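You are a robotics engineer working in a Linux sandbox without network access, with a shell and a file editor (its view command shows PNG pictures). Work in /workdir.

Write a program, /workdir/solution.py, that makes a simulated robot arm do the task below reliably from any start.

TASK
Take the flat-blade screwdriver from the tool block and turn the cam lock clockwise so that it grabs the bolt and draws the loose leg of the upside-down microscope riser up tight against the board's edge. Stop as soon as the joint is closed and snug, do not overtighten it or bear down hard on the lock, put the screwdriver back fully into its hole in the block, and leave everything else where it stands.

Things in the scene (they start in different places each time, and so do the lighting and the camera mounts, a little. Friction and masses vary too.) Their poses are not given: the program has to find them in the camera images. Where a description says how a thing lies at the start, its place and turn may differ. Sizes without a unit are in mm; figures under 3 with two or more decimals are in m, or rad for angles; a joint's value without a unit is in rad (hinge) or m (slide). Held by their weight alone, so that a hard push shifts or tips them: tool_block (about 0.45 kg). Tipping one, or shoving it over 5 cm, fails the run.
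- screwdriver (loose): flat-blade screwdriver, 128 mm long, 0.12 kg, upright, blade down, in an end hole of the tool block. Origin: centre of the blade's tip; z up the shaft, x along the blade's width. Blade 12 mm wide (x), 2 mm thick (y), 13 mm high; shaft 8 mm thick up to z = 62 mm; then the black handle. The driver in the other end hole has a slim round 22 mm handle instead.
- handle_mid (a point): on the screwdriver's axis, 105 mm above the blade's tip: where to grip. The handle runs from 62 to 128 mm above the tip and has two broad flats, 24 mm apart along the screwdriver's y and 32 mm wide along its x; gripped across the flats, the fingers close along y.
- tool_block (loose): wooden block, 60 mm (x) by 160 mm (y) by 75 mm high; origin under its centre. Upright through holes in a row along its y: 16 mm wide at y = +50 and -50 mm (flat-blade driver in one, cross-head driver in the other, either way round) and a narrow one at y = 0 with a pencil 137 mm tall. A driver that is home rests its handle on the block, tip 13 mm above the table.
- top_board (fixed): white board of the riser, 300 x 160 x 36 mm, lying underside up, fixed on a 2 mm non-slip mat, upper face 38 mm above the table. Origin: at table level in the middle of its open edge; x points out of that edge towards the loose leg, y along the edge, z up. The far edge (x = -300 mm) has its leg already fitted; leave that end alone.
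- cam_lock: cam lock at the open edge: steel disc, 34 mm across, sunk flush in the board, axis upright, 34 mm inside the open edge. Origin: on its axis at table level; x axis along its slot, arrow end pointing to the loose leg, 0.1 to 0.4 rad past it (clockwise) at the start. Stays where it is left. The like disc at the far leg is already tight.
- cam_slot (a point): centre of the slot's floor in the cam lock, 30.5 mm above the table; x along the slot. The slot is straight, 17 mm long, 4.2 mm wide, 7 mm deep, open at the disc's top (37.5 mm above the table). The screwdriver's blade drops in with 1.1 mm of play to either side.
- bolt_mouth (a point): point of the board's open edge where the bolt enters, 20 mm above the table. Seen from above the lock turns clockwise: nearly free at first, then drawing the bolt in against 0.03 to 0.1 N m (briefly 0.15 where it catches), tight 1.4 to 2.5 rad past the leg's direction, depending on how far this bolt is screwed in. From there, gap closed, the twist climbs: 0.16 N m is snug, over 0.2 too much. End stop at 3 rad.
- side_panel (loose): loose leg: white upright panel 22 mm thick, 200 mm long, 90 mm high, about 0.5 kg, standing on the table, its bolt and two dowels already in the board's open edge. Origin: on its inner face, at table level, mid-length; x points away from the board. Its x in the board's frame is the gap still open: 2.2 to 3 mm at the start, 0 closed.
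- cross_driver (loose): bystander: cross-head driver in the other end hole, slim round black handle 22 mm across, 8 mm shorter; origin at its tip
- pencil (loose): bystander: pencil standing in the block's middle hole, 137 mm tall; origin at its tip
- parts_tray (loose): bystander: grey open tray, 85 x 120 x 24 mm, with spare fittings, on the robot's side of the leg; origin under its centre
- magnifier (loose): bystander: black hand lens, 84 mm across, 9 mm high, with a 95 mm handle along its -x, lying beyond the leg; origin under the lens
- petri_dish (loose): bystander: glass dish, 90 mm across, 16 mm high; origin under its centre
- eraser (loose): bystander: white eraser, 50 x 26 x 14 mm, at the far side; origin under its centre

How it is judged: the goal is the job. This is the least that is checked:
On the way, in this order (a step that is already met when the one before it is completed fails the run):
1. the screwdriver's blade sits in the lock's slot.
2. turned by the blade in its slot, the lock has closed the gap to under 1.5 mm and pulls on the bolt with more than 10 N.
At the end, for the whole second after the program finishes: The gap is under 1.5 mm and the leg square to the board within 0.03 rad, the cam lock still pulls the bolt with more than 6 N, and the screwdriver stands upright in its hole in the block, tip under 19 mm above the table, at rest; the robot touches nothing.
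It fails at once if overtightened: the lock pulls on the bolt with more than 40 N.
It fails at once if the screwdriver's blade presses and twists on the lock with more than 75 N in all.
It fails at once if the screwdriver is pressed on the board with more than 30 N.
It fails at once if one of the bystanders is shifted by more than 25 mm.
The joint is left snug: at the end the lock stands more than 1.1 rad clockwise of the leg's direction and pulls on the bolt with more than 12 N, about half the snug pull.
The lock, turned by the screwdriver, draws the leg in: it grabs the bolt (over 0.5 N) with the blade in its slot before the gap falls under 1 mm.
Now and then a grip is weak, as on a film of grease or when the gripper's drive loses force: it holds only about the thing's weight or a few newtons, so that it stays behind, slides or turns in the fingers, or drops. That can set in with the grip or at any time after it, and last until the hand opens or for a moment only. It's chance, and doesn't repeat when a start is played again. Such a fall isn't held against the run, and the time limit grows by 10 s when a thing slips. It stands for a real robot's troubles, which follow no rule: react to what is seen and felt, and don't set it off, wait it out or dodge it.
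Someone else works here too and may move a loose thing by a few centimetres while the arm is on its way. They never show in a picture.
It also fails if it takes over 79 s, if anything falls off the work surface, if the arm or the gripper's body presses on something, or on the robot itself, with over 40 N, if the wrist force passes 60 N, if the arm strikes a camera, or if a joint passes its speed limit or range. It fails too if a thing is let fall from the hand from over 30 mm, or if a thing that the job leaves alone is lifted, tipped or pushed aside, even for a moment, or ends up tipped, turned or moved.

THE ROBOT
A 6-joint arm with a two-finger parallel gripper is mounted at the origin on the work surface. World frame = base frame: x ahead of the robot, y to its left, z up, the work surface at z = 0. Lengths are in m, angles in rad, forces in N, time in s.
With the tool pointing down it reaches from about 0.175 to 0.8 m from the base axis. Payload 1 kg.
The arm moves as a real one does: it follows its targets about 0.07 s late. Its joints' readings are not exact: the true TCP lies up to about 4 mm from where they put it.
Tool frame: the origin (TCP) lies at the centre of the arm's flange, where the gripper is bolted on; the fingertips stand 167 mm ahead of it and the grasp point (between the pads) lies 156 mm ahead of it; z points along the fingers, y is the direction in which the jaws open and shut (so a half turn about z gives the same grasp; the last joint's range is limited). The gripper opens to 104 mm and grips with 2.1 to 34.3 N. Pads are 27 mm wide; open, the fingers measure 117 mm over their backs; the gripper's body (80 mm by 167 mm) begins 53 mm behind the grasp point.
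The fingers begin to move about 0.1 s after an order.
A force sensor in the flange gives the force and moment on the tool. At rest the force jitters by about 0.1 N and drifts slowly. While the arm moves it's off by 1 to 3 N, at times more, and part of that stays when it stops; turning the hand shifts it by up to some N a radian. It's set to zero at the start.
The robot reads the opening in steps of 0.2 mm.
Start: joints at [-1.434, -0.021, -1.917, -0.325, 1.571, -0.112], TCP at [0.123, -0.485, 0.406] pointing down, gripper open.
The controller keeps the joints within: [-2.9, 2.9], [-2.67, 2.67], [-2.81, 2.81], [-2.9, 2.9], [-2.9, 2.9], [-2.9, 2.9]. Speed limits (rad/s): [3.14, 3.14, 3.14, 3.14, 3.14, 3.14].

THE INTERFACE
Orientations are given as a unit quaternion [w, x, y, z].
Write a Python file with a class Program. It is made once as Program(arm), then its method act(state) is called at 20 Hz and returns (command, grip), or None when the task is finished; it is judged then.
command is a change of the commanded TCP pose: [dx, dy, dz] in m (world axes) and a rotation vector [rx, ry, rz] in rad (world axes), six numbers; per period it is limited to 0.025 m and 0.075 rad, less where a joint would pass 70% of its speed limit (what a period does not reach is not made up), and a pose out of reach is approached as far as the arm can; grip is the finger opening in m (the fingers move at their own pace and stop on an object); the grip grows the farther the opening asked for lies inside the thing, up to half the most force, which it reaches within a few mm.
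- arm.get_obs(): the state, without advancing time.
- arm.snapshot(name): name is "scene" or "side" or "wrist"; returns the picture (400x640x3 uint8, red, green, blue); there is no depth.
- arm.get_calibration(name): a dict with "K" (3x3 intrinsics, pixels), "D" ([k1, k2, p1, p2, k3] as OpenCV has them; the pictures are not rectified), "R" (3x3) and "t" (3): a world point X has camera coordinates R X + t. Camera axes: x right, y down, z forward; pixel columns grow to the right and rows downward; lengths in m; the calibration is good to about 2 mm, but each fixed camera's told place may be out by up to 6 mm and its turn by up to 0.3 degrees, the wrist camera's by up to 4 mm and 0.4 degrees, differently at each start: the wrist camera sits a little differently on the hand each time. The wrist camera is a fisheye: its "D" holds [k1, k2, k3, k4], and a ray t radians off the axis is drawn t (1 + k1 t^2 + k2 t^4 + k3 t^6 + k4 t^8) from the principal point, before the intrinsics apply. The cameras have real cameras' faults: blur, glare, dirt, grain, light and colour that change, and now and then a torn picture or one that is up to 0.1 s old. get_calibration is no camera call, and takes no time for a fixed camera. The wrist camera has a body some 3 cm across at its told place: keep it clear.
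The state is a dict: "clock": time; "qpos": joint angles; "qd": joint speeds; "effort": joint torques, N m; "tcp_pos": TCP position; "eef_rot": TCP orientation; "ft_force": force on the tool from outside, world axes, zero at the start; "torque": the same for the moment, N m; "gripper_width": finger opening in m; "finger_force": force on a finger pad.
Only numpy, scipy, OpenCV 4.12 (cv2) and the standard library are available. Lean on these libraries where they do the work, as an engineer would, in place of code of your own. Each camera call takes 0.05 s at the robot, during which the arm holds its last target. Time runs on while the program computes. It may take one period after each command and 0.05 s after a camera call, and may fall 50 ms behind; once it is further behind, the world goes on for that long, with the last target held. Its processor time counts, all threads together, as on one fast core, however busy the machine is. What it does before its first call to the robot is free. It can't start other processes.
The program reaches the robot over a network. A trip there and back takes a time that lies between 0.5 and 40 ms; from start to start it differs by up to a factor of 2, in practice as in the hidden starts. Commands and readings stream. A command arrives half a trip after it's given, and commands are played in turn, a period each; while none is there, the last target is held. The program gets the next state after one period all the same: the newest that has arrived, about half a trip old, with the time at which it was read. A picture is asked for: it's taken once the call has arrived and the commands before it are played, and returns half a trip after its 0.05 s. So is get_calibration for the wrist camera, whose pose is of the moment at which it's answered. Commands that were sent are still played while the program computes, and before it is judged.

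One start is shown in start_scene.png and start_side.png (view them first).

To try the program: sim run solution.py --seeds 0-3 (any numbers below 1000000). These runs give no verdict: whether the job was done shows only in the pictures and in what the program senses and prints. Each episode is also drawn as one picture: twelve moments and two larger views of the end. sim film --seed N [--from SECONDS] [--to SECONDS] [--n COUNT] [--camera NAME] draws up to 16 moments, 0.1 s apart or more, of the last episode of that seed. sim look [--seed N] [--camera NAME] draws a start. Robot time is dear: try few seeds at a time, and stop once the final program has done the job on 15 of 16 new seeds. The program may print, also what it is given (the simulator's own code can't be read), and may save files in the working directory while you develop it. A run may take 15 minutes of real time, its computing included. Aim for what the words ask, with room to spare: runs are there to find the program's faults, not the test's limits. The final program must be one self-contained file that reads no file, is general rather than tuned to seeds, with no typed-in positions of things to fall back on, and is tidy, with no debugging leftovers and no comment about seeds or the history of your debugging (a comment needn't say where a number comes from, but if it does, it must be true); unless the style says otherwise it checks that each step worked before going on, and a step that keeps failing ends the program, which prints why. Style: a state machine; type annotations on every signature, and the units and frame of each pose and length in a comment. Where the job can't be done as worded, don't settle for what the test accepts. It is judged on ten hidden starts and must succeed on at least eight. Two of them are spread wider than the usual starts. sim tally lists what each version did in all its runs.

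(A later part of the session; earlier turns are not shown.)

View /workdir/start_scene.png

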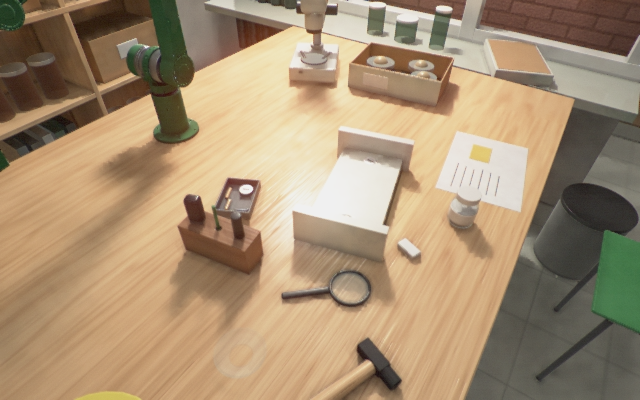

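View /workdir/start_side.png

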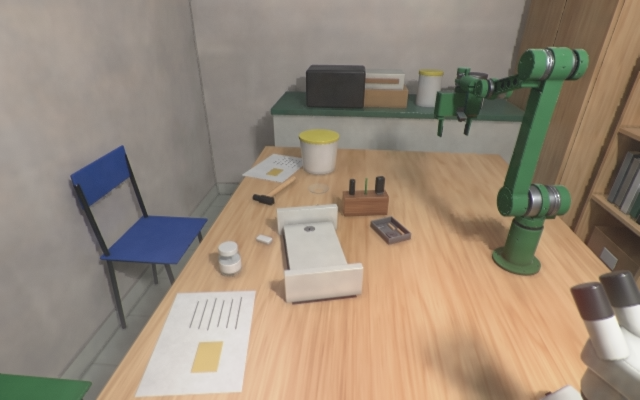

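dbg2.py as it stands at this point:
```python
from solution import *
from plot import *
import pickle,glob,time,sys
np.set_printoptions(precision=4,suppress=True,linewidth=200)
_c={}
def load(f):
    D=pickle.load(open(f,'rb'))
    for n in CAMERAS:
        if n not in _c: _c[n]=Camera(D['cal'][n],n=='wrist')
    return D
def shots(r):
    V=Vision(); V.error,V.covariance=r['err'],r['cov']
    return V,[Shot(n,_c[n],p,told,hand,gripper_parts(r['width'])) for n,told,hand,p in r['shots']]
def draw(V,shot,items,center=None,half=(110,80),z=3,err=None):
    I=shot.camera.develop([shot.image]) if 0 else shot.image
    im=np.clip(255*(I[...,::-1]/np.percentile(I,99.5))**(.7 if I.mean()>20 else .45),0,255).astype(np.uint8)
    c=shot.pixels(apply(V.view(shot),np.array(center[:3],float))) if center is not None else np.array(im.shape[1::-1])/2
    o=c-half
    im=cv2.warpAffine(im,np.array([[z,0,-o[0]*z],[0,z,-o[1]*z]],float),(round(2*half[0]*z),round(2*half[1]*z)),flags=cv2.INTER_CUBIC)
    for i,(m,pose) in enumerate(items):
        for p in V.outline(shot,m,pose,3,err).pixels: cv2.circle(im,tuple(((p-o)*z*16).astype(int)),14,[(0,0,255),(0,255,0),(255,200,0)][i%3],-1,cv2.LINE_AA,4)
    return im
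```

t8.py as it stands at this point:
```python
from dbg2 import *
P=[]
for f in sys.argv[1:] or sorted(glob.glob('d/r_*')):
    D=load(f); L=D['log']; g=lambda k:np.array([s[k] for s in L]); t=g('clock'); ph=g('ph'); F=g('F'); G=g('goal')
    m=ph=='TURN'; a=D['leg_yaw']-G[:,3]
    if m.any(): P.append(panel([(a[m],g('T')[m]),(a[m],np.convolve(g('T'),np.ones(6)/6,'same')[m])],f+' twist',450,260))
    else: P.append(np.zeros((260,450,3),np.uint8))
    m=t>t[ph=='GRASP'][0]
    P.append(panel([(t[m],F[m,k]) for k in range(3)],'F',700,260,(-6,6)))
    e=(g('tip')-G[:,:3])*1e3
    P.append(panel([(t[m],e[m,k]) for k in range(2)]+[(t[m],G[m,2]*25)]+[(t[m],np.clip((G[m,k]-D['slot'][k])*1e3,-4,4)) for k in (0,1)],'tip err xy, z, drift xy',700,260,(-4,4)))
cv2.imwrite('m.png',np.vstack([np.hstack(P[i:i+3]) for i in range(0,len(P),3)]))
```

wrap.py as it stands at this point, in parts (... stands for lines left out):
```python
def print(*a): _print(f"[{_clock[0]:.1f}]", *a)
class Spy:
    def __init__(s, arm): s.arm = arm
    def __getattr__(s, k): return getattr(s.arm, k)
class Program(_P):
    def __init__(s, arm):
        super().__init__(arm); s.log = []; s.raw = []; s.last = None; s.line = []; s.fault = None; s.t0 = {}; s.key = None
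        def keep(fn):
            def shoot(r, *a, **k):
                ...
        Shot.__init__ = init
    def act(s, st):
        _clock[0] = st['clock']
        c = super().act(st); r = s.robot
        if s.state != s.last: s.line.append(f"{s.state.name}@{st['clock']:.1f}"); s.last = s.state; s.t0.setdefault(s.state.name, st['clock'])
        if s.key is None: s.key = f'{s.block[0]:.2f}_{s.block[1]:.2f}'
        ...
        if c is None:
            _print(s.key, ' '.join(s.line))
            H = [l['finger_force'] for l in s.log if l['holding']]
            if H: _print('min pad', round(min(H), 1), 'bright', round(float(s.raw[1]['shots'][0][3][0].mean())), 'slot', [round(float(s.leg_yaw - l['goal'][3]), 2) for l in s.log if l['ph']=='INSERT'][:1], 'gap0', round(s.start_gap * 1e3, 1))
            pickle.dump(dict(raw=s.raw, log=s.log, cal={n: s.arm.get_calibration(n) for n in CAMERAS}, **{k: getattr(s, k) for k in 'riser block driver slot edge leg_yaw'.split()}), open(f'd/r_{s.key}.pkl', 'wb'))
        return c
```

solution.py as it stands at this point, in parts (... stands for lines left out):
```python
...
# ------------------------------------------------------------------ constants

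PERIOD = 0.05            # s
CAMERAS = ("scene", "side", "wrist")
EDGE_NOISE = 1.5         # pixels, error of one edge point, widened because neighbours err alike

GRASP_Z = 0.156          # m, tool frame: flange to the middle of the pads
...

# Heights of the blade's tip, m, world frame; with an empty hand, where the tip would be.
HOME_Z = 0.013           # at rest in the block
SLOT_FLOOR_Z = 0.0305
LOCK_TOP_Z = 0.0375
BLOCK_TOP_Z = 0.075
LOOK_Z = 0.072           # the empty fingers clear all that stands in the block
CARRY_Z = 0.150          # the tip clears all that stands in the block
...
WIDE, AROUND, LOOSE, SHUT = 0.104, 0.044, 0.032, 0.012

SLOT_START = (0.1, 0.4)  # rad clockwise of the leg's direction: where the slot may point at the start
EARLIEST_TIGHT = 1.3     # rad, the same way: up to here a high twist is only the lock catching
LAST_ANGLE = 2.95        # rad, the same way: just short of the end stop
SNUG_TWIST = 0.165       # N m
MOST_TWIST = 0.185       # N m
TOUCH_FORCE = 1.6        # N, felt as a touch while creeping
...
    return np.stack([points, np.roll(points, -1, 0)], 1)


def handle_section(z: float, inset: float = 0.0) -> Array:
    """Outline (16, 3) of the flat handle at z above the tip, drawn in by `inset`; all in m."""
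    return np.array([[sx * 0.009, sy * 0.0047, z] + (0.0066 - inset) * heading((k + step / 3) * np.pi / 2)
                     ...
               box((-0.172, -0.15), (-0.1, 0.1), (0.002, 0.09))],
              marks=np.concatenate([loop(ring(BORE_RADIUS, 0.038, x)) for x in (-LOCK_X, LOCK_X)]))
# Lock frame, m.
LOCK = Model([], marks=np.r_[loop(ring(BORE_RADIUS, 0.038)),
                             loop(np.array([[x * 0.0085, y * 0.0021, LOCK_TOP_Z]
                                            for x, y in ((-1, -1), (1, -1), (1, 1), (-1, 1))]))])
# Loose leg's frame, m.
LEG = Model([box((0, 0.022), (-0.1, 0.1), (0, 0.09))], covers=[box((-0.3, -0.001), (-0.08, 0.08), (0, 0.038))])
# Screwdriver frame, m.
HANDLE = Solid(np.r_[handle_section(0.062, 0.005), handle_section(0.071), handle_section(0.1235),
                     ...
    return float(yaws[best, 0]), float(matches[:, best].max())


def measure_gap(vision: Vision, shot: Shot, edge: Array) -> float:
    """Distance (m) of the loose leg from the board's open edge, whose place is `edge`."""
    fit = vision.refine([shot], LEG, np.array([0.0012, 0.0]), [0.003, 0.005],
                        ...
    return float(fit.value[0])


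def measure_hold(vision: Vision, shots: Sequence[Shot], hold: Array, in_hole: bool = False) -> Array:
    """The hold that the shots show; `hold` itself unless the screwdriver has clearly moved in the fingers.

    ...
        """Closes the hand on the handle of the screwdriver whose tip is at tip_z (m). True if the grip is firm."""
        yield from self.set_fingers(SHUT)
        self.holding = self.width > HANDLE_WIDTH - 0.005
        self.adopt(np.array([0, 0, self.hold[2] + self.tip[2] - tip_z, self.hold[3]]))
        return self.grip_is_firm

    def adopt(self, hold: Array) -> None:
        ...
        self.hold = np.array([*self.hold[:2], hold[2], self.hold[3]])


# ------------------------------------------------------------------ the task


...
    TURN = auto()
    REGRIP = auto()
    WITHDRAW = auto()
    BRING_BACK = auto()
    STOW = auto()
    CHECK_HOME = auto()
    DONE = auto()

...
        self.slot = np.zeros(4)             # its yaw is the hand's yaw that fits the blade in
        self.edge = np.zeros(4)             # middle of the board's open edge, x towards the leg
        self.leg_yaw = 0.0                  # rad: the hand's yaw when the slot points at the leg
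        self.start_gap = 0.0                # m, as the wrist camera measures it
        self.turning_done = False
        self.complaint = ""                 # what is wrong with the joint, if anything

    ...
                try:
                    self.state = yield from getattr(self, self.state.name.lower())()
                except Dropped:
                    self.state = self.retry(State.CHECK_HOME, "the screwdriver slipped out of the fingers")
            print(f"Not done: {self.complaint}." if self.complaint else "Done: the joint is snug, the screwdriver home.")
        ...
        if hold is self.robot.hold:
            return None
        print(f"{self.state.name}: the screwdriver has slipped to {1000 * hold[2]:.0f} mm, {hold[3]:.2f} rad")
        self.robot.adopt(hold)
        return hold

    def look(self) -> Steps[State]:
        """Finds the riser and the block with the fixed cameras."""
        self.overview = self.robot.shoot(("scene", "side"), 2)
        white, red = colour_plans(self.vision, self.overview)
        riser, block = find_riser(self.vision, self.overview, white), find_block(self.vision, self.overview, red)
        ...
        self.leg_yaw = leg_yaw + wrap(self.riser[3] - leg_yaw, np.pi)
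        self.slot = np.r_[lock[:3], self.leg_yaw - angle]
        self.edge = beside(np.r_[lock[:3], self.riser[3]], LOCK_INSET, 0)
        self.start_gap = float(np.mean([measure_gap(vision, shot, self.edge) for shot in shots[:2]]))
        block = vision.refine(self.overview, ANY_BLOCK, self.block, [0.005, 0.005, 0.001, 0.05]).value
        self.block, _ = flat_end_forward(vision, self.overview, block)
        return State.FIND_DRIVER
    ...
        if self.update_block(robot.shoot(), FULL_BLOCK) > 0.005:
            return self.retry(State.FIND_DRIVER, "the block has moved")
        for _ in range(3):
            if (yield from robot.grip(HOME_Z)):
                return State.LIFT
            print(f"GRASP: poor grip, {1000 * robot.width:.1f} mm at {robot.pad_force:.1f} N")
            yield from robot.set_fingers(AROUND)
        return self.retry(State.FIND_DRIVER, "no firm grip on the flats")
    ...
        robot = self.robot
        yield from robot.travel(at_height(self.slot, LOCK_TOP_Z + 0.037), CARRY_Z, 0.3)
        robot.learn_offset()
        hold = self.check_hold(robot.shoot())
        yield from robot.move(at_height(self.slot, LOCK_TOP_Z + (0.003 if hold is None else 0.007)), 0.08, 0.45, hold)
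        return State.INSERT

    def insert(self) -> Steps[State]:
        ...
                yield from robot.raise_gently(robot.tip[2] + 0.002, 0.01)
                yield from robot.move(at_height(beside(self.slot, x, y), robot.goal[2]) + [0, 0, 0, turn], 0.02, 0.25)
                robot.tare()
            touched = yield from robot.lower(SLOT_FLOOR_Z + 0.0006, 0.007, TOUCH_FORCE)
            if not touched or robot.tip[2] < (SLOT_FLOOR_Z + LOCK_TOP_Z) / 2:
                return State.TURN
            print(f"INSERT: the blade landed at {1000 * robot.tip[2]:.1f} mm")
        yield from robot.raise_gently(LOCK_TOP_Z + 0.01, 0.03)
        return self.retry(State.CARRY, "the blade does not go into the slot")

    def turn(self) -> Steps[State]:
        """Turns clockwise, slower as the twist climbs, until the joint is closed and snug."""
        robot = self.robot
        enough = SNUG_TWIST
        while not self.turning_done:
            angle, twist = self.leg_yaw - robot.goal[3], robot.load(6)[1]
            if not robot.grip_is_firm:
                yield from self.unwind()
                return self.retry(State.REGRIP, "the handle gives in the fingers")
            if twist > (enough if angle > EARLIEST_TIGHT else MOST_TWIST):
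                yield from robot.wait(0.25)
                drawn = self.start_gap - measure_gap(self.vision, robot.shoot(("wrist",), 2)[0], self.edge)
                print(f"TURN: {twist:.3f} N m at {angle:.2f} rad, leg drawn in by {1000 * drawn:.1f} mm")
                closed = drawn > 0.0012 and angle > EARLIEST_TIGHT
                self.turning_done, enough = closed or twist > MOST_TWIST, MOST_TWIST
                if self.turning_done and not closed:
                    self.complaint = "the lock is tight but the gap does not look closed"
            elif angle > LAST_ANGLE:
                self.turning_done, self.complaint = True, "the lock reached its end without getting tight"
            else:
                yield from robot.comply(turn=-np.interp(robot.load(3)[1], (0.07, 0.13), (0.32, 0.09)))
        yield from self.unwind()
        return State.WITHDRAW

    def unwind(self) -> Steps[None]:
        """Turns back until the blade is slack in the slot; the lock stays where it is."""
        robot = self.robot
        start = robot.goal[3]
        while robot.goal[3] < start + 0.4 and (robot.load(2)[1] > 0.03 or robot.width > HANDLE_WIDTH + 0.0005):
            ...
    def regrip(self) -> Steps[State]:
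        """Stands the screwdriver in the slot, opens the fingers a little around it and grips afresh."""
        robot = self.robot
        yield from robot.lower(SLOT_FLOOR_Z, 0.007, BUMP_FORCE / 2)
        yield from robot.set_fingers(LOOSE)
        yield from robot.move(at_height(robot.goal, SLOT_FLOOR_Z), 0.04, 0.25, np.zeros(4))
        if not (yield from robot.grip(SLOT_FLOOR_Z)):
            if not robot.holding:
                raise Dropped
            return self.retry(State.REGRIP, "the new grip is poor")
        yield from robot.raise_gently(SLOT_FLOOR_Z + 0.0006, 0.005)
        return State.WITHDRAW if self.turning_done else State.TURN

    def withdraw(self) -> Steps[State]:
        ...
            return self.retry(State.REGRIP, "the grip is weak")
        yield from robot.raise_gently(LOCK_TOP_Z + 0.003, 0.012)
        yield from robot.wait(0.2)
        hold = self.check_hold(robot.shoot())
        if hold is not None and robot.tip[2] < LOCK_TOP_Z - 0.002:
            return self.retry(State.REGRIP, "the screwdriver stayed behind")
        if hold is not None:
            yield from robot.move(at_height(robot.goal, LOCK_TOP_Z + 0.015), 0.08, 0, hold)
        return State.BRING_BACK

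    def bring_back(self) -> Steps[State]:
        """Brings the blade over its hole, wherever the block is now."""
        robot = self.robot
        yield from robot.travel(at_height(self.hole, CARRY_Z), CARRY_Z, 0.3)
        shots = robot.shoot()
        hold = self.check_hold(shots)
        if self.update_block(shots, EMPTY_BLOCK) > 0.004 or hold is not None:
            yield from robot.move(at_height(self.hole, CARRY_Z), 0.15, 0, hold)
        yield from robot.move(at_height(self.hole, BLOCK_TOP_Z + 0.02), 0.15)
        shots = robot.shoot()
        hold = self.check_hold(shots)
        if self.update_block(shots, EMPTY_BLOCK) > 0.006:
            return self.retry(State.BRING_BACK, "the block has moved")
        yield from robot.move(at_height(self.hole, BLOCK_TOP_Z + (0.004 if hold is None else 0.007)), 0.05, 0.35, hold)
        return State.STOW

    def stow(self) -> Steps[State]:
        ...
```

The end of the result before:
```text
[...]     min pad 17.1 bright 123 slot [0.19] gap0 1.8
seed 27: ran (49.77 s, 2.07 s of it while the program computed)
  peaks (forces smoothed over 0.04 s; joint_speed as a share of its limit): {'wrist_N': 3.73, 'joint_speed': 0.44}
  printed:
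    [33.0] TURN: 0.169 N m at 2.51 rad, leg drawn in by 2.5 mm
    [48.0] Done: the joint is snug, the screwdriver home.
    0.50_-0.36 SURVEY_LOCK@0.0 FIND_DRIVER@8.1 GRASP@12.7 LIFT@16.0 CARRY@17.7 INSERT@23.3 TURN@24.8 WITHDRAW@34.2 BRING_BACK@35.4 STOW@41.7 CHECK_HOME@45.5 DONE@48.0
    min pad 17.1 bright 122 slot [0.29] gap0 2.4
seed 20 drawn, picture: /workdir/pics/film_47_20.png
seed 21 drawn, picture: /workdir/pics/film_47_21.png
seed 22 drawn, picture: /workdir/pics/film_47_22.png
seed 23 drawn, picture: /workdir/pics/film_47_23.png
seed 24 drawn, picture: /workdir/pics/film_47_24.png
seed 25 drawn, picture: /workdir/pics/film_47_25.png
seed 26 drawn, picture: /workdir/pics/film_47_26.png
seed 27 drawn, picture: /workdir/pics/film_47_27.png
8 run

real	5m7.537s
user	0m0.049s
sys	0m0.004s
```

```bash
cd /workdir; cat > t10.py <<'E'
from dbg2 import *
TOP=Model([],marks=loop(np.array([[0,-.1,.09],[.022,-.1,.09],[.022,.1,.09],[0,.1,.09]])))
def gap(V,S,edge,M,sl=.005):
    return V.refine(S,M,np.array([.0012,0.]),[.003,sl],(3,2,2),2,pose_of=lambda v:upright(edge)@upright([v[0],0,0,v[1]])).value[0]*1e3
R=[]
for f in sorted(glob.glob('d/r_*')):
    D=load(f); raw=D['raw']; get=lambda ph:[r for r in raw if r['ph']==ph]
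    V,C=shots(get('CARRY')[0]); _,W=shots(get('WITHDRAW')[0]); _,T=shots(get('TURN')[0]); SV=[shots(r)[1][0] for r in get('SURVEY_LOCK')]; _,O=shots(raw[0])
    e=D['edge']; o=[]
    for M in (LEG,TOP):
        o+=[gap(V,[C[k]],e,M)-gap(V,[W[k]],e,M) for k in (0,1)]+[gap(V,SV[:2],e,M)-gap(V,T,e,M),gap(V,SV,e,M)-gap(V,T,e,M),gap(V,C,e,M)-gap(V,W,e,M),gap(V,SV+C[:2],e,M)-gap(V,T+W[:2],e,M)]
    R.append(o); print(f,np.round(o,1),'block moved',np.round((get('FIND_DRIVER')[0]['block']-D['block'])*1e3,1),np.round((get('LIFT')[0]['block']-D['block'])*1e3,1))
print(np.mean(R,0),np.std(R,0))
E
python3 t10.py; python3 t8.py $(ls -t d/r_* | head -8)
```

View /workdir/m.png

```text
d/r_0.42_-0.30.pkl [1.3 2.2 1.9 1.9 1.9 1.9 1.8 1.7 1.5 1.5 1.3 1.5] block moved [-0.   4.4  2.5 -6.7] [ 0.   0.6  0.1 -8. ]
d/r_0.44_-0.22.pkl [2.  2.  2.1 2.2 1.6 2.3 1.9 1.9 2.2 2.3 1.5 2.4] block moved [-1.1  0.8  2.6 -8.2] [ 0.3 -0.1  0.9 -4.8]
d/r_0.45_-0.26.pkl [1.8 2.1 2.3 2.3 1.8 2.3 2.  2.  1.8 1.8 0.1 1.8] block moved [-0.   2.7  0.3  8.3] [ 0.3  0.1 -0.   1.5]
d/r_0.45_-0.37.pkl [1.8 1.4 0.9 1.3 2.6 1.8 2.  1.3 1.4 2.  1.9 2.1] block moved [ -0.5   3.1   0.6 -20.4] [-0.2 -0.   0.7  0.3]
d/r_0.47_-0.33.pkl [2.3 1.1 1.  1.1 2.7 1.1 2.4 1.5 1.1 1.1 2.4 1.2] block moved [ -0.8   0.5   0.7 -11.8] [-0.6 -0.1  1.  -2.9]
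d/r_0.50_-0.36.pkl [1.9 2.3 2.7 2.8 3.4 2.8 2.2 1.7 2.8 2.9 2.7 2.9] block moved [-1.3  1.9  1.6 -8.4] [-0.1 -0.   0.5  0.7]
d/r_0.51_-0.27.pkl [ 2.1  2.   1.3  1.4  3.2  1.4  2.3  1.6 -0.3 -0.2  2.8 -0.1] block moved [ -0.8   2.7  -0.9 -17.3] [-0.1 -0.3 -0.2 -4.2]
d/r_0.54_-0.34.pkl [1.8 0.5 1.7 1.6 0.7 1.6 2.1 0.4 1.8 1.7 0.3 1.7] block moved [ 1.8  0.2  2.8 -3.9] [ 0.2  0.5 -0.3 -6.3]
d/r_0.57_-0.38.pkl [1.7 1.7 1.9 1.8 2.5 1.8 2.1 1.4 1.8 1.7 1.8 1.7] block moved [-0.8  2.1  3.1 -3.1] [-0.1 -0.2  0.4  0.5]
d/r_0.58_-0.26.pkl [2.3 1.4 1.6 1.8 2.  1.8 2.4 1.7 1.4 1.3 0.6 1.3] block moved [-0.8  0.4  1.7 -2.7] [ 0.   0.   0.6 -3.6]
d/r_0.60_-0.30.pkl [1.8 1.1 2.  1.9 2.1 1.9 2.  1.4 1.6 1.5 1.3 1.5] block moved [-1.5  1.   2.1 -4.1] [-0.1  0.2  0.3  2.8]
d/r_0.64_-0.25.pkl [1.9 2.  1.2 1.2 2.  1.4 2.  1.8 1.2 1.1 0.4 1.1] block moved [-0.1 -0.7  2.5  4.1] [-0.4 -0.  -0.1 -1.3]
[1.8923 1.656  1.6942 1.7731 2.2127 1.8427 2.1096 1.5447 1.5286 1.5638 1.4088 1.5942] [0.2571 0.5305 0.5117 0.4825 0.7192 0.439  0.1861 0.406  0.6992 0.7224 0.8977 0.7108]
```

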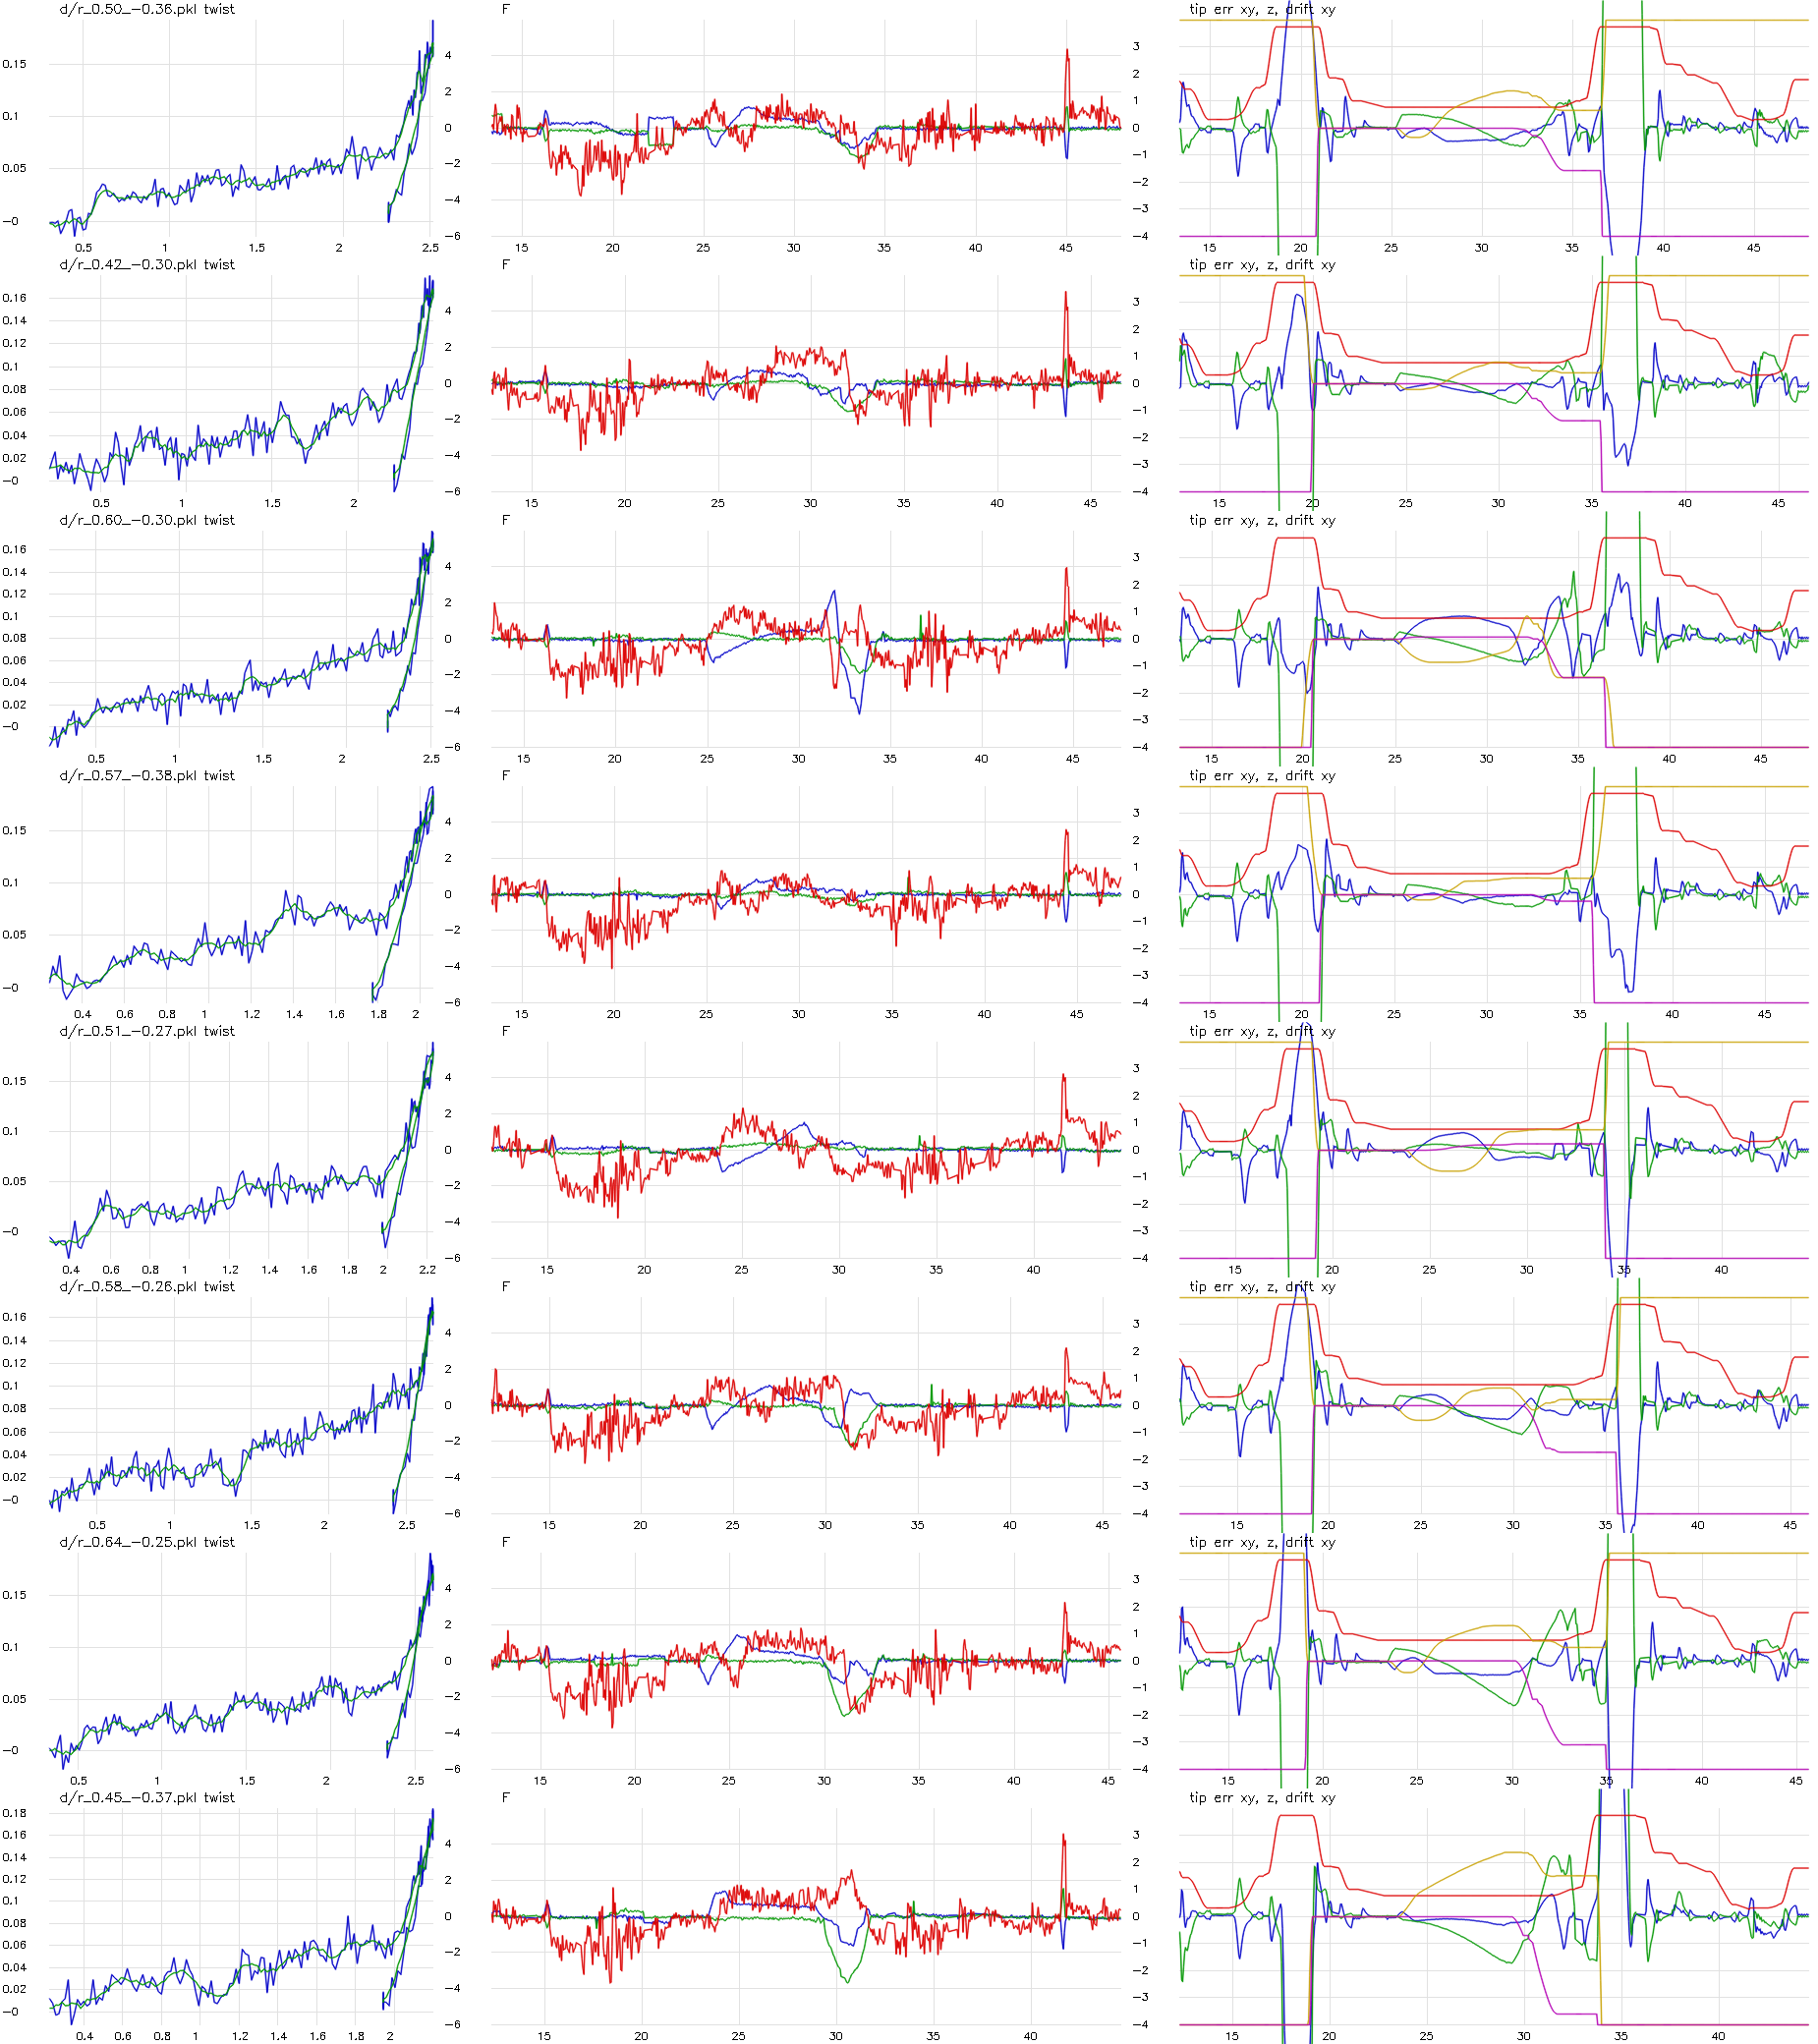

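```bash
cd /workdir; python3 - <<'E'
s=open('solution.py').read()
def rep(a,b):
    global s
    assert s.count(a)==1,(s.count(a),a)
    s=s.replace(a,b)
rep('''LEG = Model([box((0, 0.022), (-0.1, 0.1), (0, 0.09))], covers=[box((-0.3, -0.001), (-0.08, 0.08), (0, 0.038))])''',
'''LEG_TOP = Model([], marks=rectangle((0, 0.022), (-0.1, 0.1), 0.09))''')
rep('''LOCK = Model([], marks=np.r_[loop(ring(BORE_RADIUS, 0.038)),
                             loop(np.array([[x * 0.0085, y * 0.0021, LOCK_TOP_Z]
                                            for x, y in ((-1, -1), (1, -1), (1, 1), (-1, 1))]))])''',
'''LOCK = Model([], marks=np.r_[loop(ring(BORE_RADIUS, 0.038)),
                             rectangle((-0.0085, 0.0085), (-0.0021, 0.0021), LOCK_TOP_Z)])''')
rep('''def handle_section(''','''def rectangle(x: Sequence[float], y: Sequence[float], z: float) -> Array:
    """Segments (4, 2, 3) of a horizontal rectangle, from its extents and height (m)."""
    return loop(np.array([[x[0], y[0], z], [x[1], y[0], z], [x[1], y[1], z], [x[0], y[1], z]]))


def handle_section(''')
i=s.index("def measure_gap"); j=s.index("def measure_hold")
s=s[:i]+'''def measure_gaps(vision: Vision, shots: Sequence[Shot], edge: Array) -> Array:
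    """Per shot, the loose leg's distance (m) from the board's open edge, whose place is `edge`.

    Each camera has its own bias, so only a change between two of its shots is to be trusted.
    """
    return np.array([vision.refine([shot], LEG_TOP, np.array([0.0012, 0.0]), [0.003, 0.005], (3, 2, 2), 2,
                                   pose_of=lambda leg: upright(edge) @ upright([leg[0], 0, 0, leg[1]])).value[0]
                     for shot in shots])


'''+s[j:]
rep('''        self.start_gap = float(np.mean([measure_gap(vision, shot, self.edge) for shot in shots[:2]]))
''','')
rep('''        self.start_gap = 0.0                # m, as the wrist camera measures it
''','''        self.start_gaps: Optional[Array] = None     # m, as each fixed camera sees the gap before turning
        self.slipped = False                # the screwdriver has moved in the fingers since it was gripped
''')
rep('''CAMERAS = ("scene", "side", "wrist")
''','''FIXED_CAMERAS = ("scene", "side")
CAMERAS = (*FIXED_CAMERAS, "wrist")
''')
rep('shoot(("scene", "side"), 2)','shoot(FIXED_CAMERAS, 2)')
rep('''EARLIEST_TIGHT = 1.3     # rad, the same way: up to here a high twist is only the lock catching
LAST_ANGLE = 2.95        # rad, the same way: just short of the end stop
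''','''# Angles of the hand, the same way; the blade's play puts it about 0.2 rad ahead of the lock.
EARLIEST_TIGHT = 1.45    # rad; up to here a high twist is only the lock catching
LAST_ANGLE = 3.15        # rad; just short of the end stop
LEAST_DRAW = 0.0013      # m, seen travel of the leg that counts as closing the gap
''')
rep('''        self.robot.adopt(hold)
        return hold
''','''        self.slipped = True
        self.robot.set_slide(hold[2])
        return hold
''')
rep('''        self.adopt(np.array([0, 0, self.hold[2] + self.tip[2] - tip_z, self.hold[3]]))
''','''        self.set_slide(self.hold[2] + self.tip[2] - tip_z)
''')
i=s.index("    def adopt"); j=s.index("# ------------------------------------------------------------------ the task")
s=s[:i]+'''    def set_slide(self, slide: float) -> None:
        """Takes the screwdriver to have slid out by `slide` (m); the hand stays where it is."""
        self.goal = self.goal - [0, 0, slide - self.hold[2], 0]
        self.hold = np.array([*self.hold[:2], slide, self.hold[3]])


'''+s[j:]
rep('''            if (yield from robot.grip(HOME_Z)):
''','''            if (yield from robot.grip(HOME_Z)):
                self.slipped = False
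''')
rep('''        hold = self.check_hold(robot.shoot())
        yield from robot.move(at_height(self.slot, LOCK_TOP_Z + (0.003 if hold is None else 0.007)), 0.08, 0.45, hold)
''','''        shots = robot.shoot()
        if self.start_gaps is None:
            self.start_gaps = measure_gaps(self.vision, shots[:2], self.edge)
        hold = self.check_hold(shots)
        clearance = 0.007 if self.slipped else 0.003    # m
        yield from robot.move(at_height(self.slot, LOCK_TOP_Z + clearance), 0.08, 0.45, hold)
''')
rep('''            touched = yield from robot.lower(SLOT_FLOOR_Z + 0.0006, 0.007, TOUCH_FORCE)
            if not touched or robot.tip[2] < (SLOT_FLOOR_Z + LOCK_TOP_Z) / 2:
                return State.TURN
''','''            touched = yield from robot.lower(WORK_Z, 0.007, TOUCH_FORCE)
            if not touched or robot.tip[2] < (SLOT_FLOOR_Z + LOCK_TOP_Z) / 2:
                return State.REGRIP if self.slipped else State.TURN
''')
rep('''SLOT_FLOOR_Z = 0.0305
''','''SLOT_FLOOR_Z = 0.0305
WORK_Z = 0.0311          # deep in the slot without bearing on its floor
''')
i=s.index("    def turn(self)"); j=s.index("    def unwind")
s=s[:i]+'''    def turn(self) -> Steps[State]:
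        """Turns clockwise, slower as the twist climbs, until the joint is closed and snug."""
        robot = self.robot
        enough = SNUG_TWIST
        while not self.turning_done:
            angle, twist = self.leg_yaw - robot.goal[3], robot.load(6)[1]
            if not robot.grip_is_firm:
                yield from self.unwind()
                return self.retry(State.REGRIP, "the handle gives in the fingers")
            tight = twist > (enough if angle > EARLIEST_TIGHT else MOST_TWIST)
            if not tight and angle < LAST_ANGLE:
                yield from robot.comply(turn=-np.interp(robot.load(3)[1], (0.07, 0.13), (0.32, 0.09)))
                continue
            yield from robot.wait(0.15)
            drawn = np.max(self.start_gaps - measure_gaps(self.vision, robot.shoot(FIXED_CAMERAS), self.edge))
            print(f"TURN: {twist:.3f} N m at {angle:.2f} rad, the leg has come in by {1000 * drawn:.1f} mm")
            closed = drawn > LEAST_DRAW
            if not tight and not closed:
                yield from robot.raise_gently(LOCK_TOP_Z + 0.01, 0.02)
                return self.retry(State.CARRY, "the blade turned without the lock")
            self.turning_done, enough = closed or twist > MOST_TWIST, MOST_TWIST
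            self.complaint = ("" if tight and closed else "the lock is tight but the gap does not look closed"
                              if tight else "the lock reached its end without getting tight")
        yield from self.unwind()
        return State.WITHDRAW

'''+s[j:]
rep('''        yield from robot.lower(SLOT_FLOOR_Z, 0.007, BUMP_FORCE / 2)
        yield from robot.set_fingers(LOOSE)
        yield from robot.move(at_height(robot.goal, SLOT_FLOOR_Z), 0.04, 0.25, np.zeros(4))
''','''        yield from robot.lower(SLOT_FLOOR_Z - 0.003, 0.007, TOUCH_FORCE)
        yield from robot.set_fingers(LOOSE)
        yield from robot.move(np.r_[self.slot[:2], SLOT_FLOOR_Z, robot.goal[3]], 0.04, 0.25, np.zeros(4))
        robot.tare()
''')
rep('''        yield from robot.raise_gently(SLOT_FLOOR_Z + 0.0006, 0.005)
''','''        self.slipped = False
        yield from robot.raise_gently(WORK_Z, 0.005)
''')
rep('''        if hold is not None and robot.tip[2] < LOCK_TOP_Z - 0.002:
            return self.retry(State.REGRIP, "the screwdriver stayed behind")
        if hold is not None:
            yield from robot.move(at_height(robot.goal, LOCK_TOP_Z + 0.015), 0.08, 0, hold)
        return State.BRING_BACK
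''','''        if hold is None and robot.grip_is_firm:
            return State.BRING_BACK
        self.slipped = True
        if robot.tip[2] > LOCK_TOP_Z:
            yield from robot.move(at_height(self.slot, LOCK_TOP_Z + 0.004), 0.03, 0.3, hold)
        return self.retry(State.INSERT, "the screwdriver is not held well")
''')
rep('''        yield from robot.move(at_height(self.hole, BLOCK_TOP_Z + (0.004 if hold is None else 0.007)), 0.05, 0.35, hold)
''','''        clearance = 0.007 if self.slipped else 0.004    # m
        yield from robot.move(at_height(self.hole, BLOCK_TOP_Z + clearance), 0.05, 0.35, hold)
''')
open('solution.py','w').write(s)
s=open('wrap.py').read()
rep(", 'gap0', round(s.start_gap * 1e3, 1)","")
rep("        c = super().act(st); r = s.robot","        if 'spoof' in globals(): st = spoof(s, st)\n        c = super().act(st); r = s.robot")
rep("    def __getattr__(s, k): return getattr(s.arm, k)","    def __getattr__(s, k): return getattr(s.arm, k)\n    def get_obs(s): return spoof(s.p, s.arm.get_obs()) if 'spoof' in globals() else s.arm.get_obs()")
rep("super().__init__(arm); s.log","arm = Spy(arm); arm.p = s; super().__init__(arm); s.log")
open('wrap.py','w').write(s)
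E
cat > t11.py <<'E'
from dbg2 import *
from multiprocessing import Pool
def job(f):
    rng=np.random.default_rng(1); D=load(f); o=[]
    for r in D['raw']:
        for n,_,_,p in r['shots']:
            if len(p)==2:
                d=np.abs(p[0].astype(float)-p[1]).mean((1,2)); 
                if d.max()>2.5*np.median(d)+1: o.append(f'[{n} pair {d.max():.0f}/{np.median(d):.0f}]')
        if r['ph'] in('FIND_DRIVER','GRASP','BRING_BACK','CHECK_HOME'):
            V,S=shots(r); M=EMPTY_BLOCK if r['ph']=='BRING_BACK' else FULL_BLOCK; e=[]
            for k in range(3):
                a=rng.uniform(0,7); g=D['block']+[*(heading(a)*rng.uniform(.01,.055)),rng.uniform(-.35,.35)]
                ft=track_block(V,S,M,g); e.append(np.linalg.norm((beside(ft.value,0,.05)-beside(D['block'],0,.05))[:2])*1e3)
            o.append(f"{r['ph'][:2]} {max(e):.1f}/{ft.support:.2f}")
    return f+' '+' '.join(o)
for x in Pool(4).map(job,sorted(glob.glob('d/r_*'))): print(x)
L=[l for f in glob.glob('d/r_*') for l in load(f)['log'][::10]]
q=np.array([l['qpos'] for l in L]);p=np.array([l['tcp_pos'] for l in L]); a=q[:,1]; b=q[:,1]-q[:,2]
A=np.c_[a*0+1,np.sin(a),np.cos(a),np.sin(b),np.cos(b)]
for y in (p[:,0]*np.cos(q[:,0])+p[:,1]*np.sin(q[:,0]),p[:,2]): c=np.linalg.lstsq(A,y,rcond=None); print(c[0],np.sqrt(c[1]/len(y)))
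E
export OMP_NUM_THREADS=1 OPENBLAS_NUM_THREADS=1; python3 t11.py
```

```text
d/r_0.42_-0.30.pkl FI 4.3/0.32 FI 0.3/0.53 GR 0.2/0.52 BR 0.8/0.53 BR 0.9/0.49 CH 0.1/0.52
d/r_0.44_-0.22.pkl FI 0.4/0.67 FI 0.1/0.59 GR 0.4/0.68 BR 1.1/0.71 BR 1.3/0.52 CH 0.0/0.60
d/r_0.45_-0.26.pkl FI 1.0/0.64 FI 0.1/0.82 GR 0.4/0.86 BR 0.9/0.83 BR 0.6/0.78 CH 0.9/0.82
d/r_0.45_-0.37.pkl FI 1.4/0.63 FI 0.1/0.61 GR 0.3/0.67 BR 1.9/0.54 BR 1.2/0.49 CH 0.0/0.62
d/r_0.47_-0.33.pkl FI 0.6/0.56 FI 0.4/0.60 GR 1.9/0.49 CH 0.4/0.60 FI 0.4/0.58 FI 0.3/0.60 GR 1.0/0.50 BR 0.5/0.64 BR 0.4/0.61 CH 0.1/0.61
d/r_0.50_-0.36.pkl FI 0.6/0.59 FI 0.1/0.57 GR 0.3/0.59 BR 1.1/0.62 BR 0.6/0.60 CH 0.1/0.59
d/r_0.51_-0.27.pkl [side pair 8/2] FI 0.7/0.41 FI 0.2/0.49 GR 0.9/0.63 BR 1.0/0.60 BR 0.8/0.57 CH 0.1/0.52
d/r_0.54_-0.34.pkl FI 1.1/0.59 FI 0.6/0.61 GR 1.0/0.67 BR 1.6/0.64 BR 1.0/0.60 CH 0.2/0.61
d/r_0.57_-0.38.pkl FI 0.6/0.54 FI 0.2/0.71 GR 0.3/0.60 BR 0.4/0.72 BR 0.3/0.69 CH 0.0/0.70
d/r_0.58_-0.26.pkl FI 2.6/0.44 FI 0.1/0.58 GR 4.3/0.40 BR 0.5/0.60 BR 0.1/0.57 CH 0.0/0.54
d/r_0.60_-0.30.pkl FI 0.5/0.54 FI 0.1/0.71 GR 0.1/0.73 BR 0.6/0.70 BR 0.1/0.66 CH 0.0/0.72
d/r_0.64_-0.25.pkl FI 0.8/0.70 FI 0.6/0.77 GR 0.5/0.73 BR 0.6/0.74 BR 0.1/0.70 CH 0.1/0.73
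[0.1607 0.3523 0.0001 0.3624 0.0002] [0.]
[ 0.1703  0.0001  0.3526 -0.001   0.3636] [0.0002]
```

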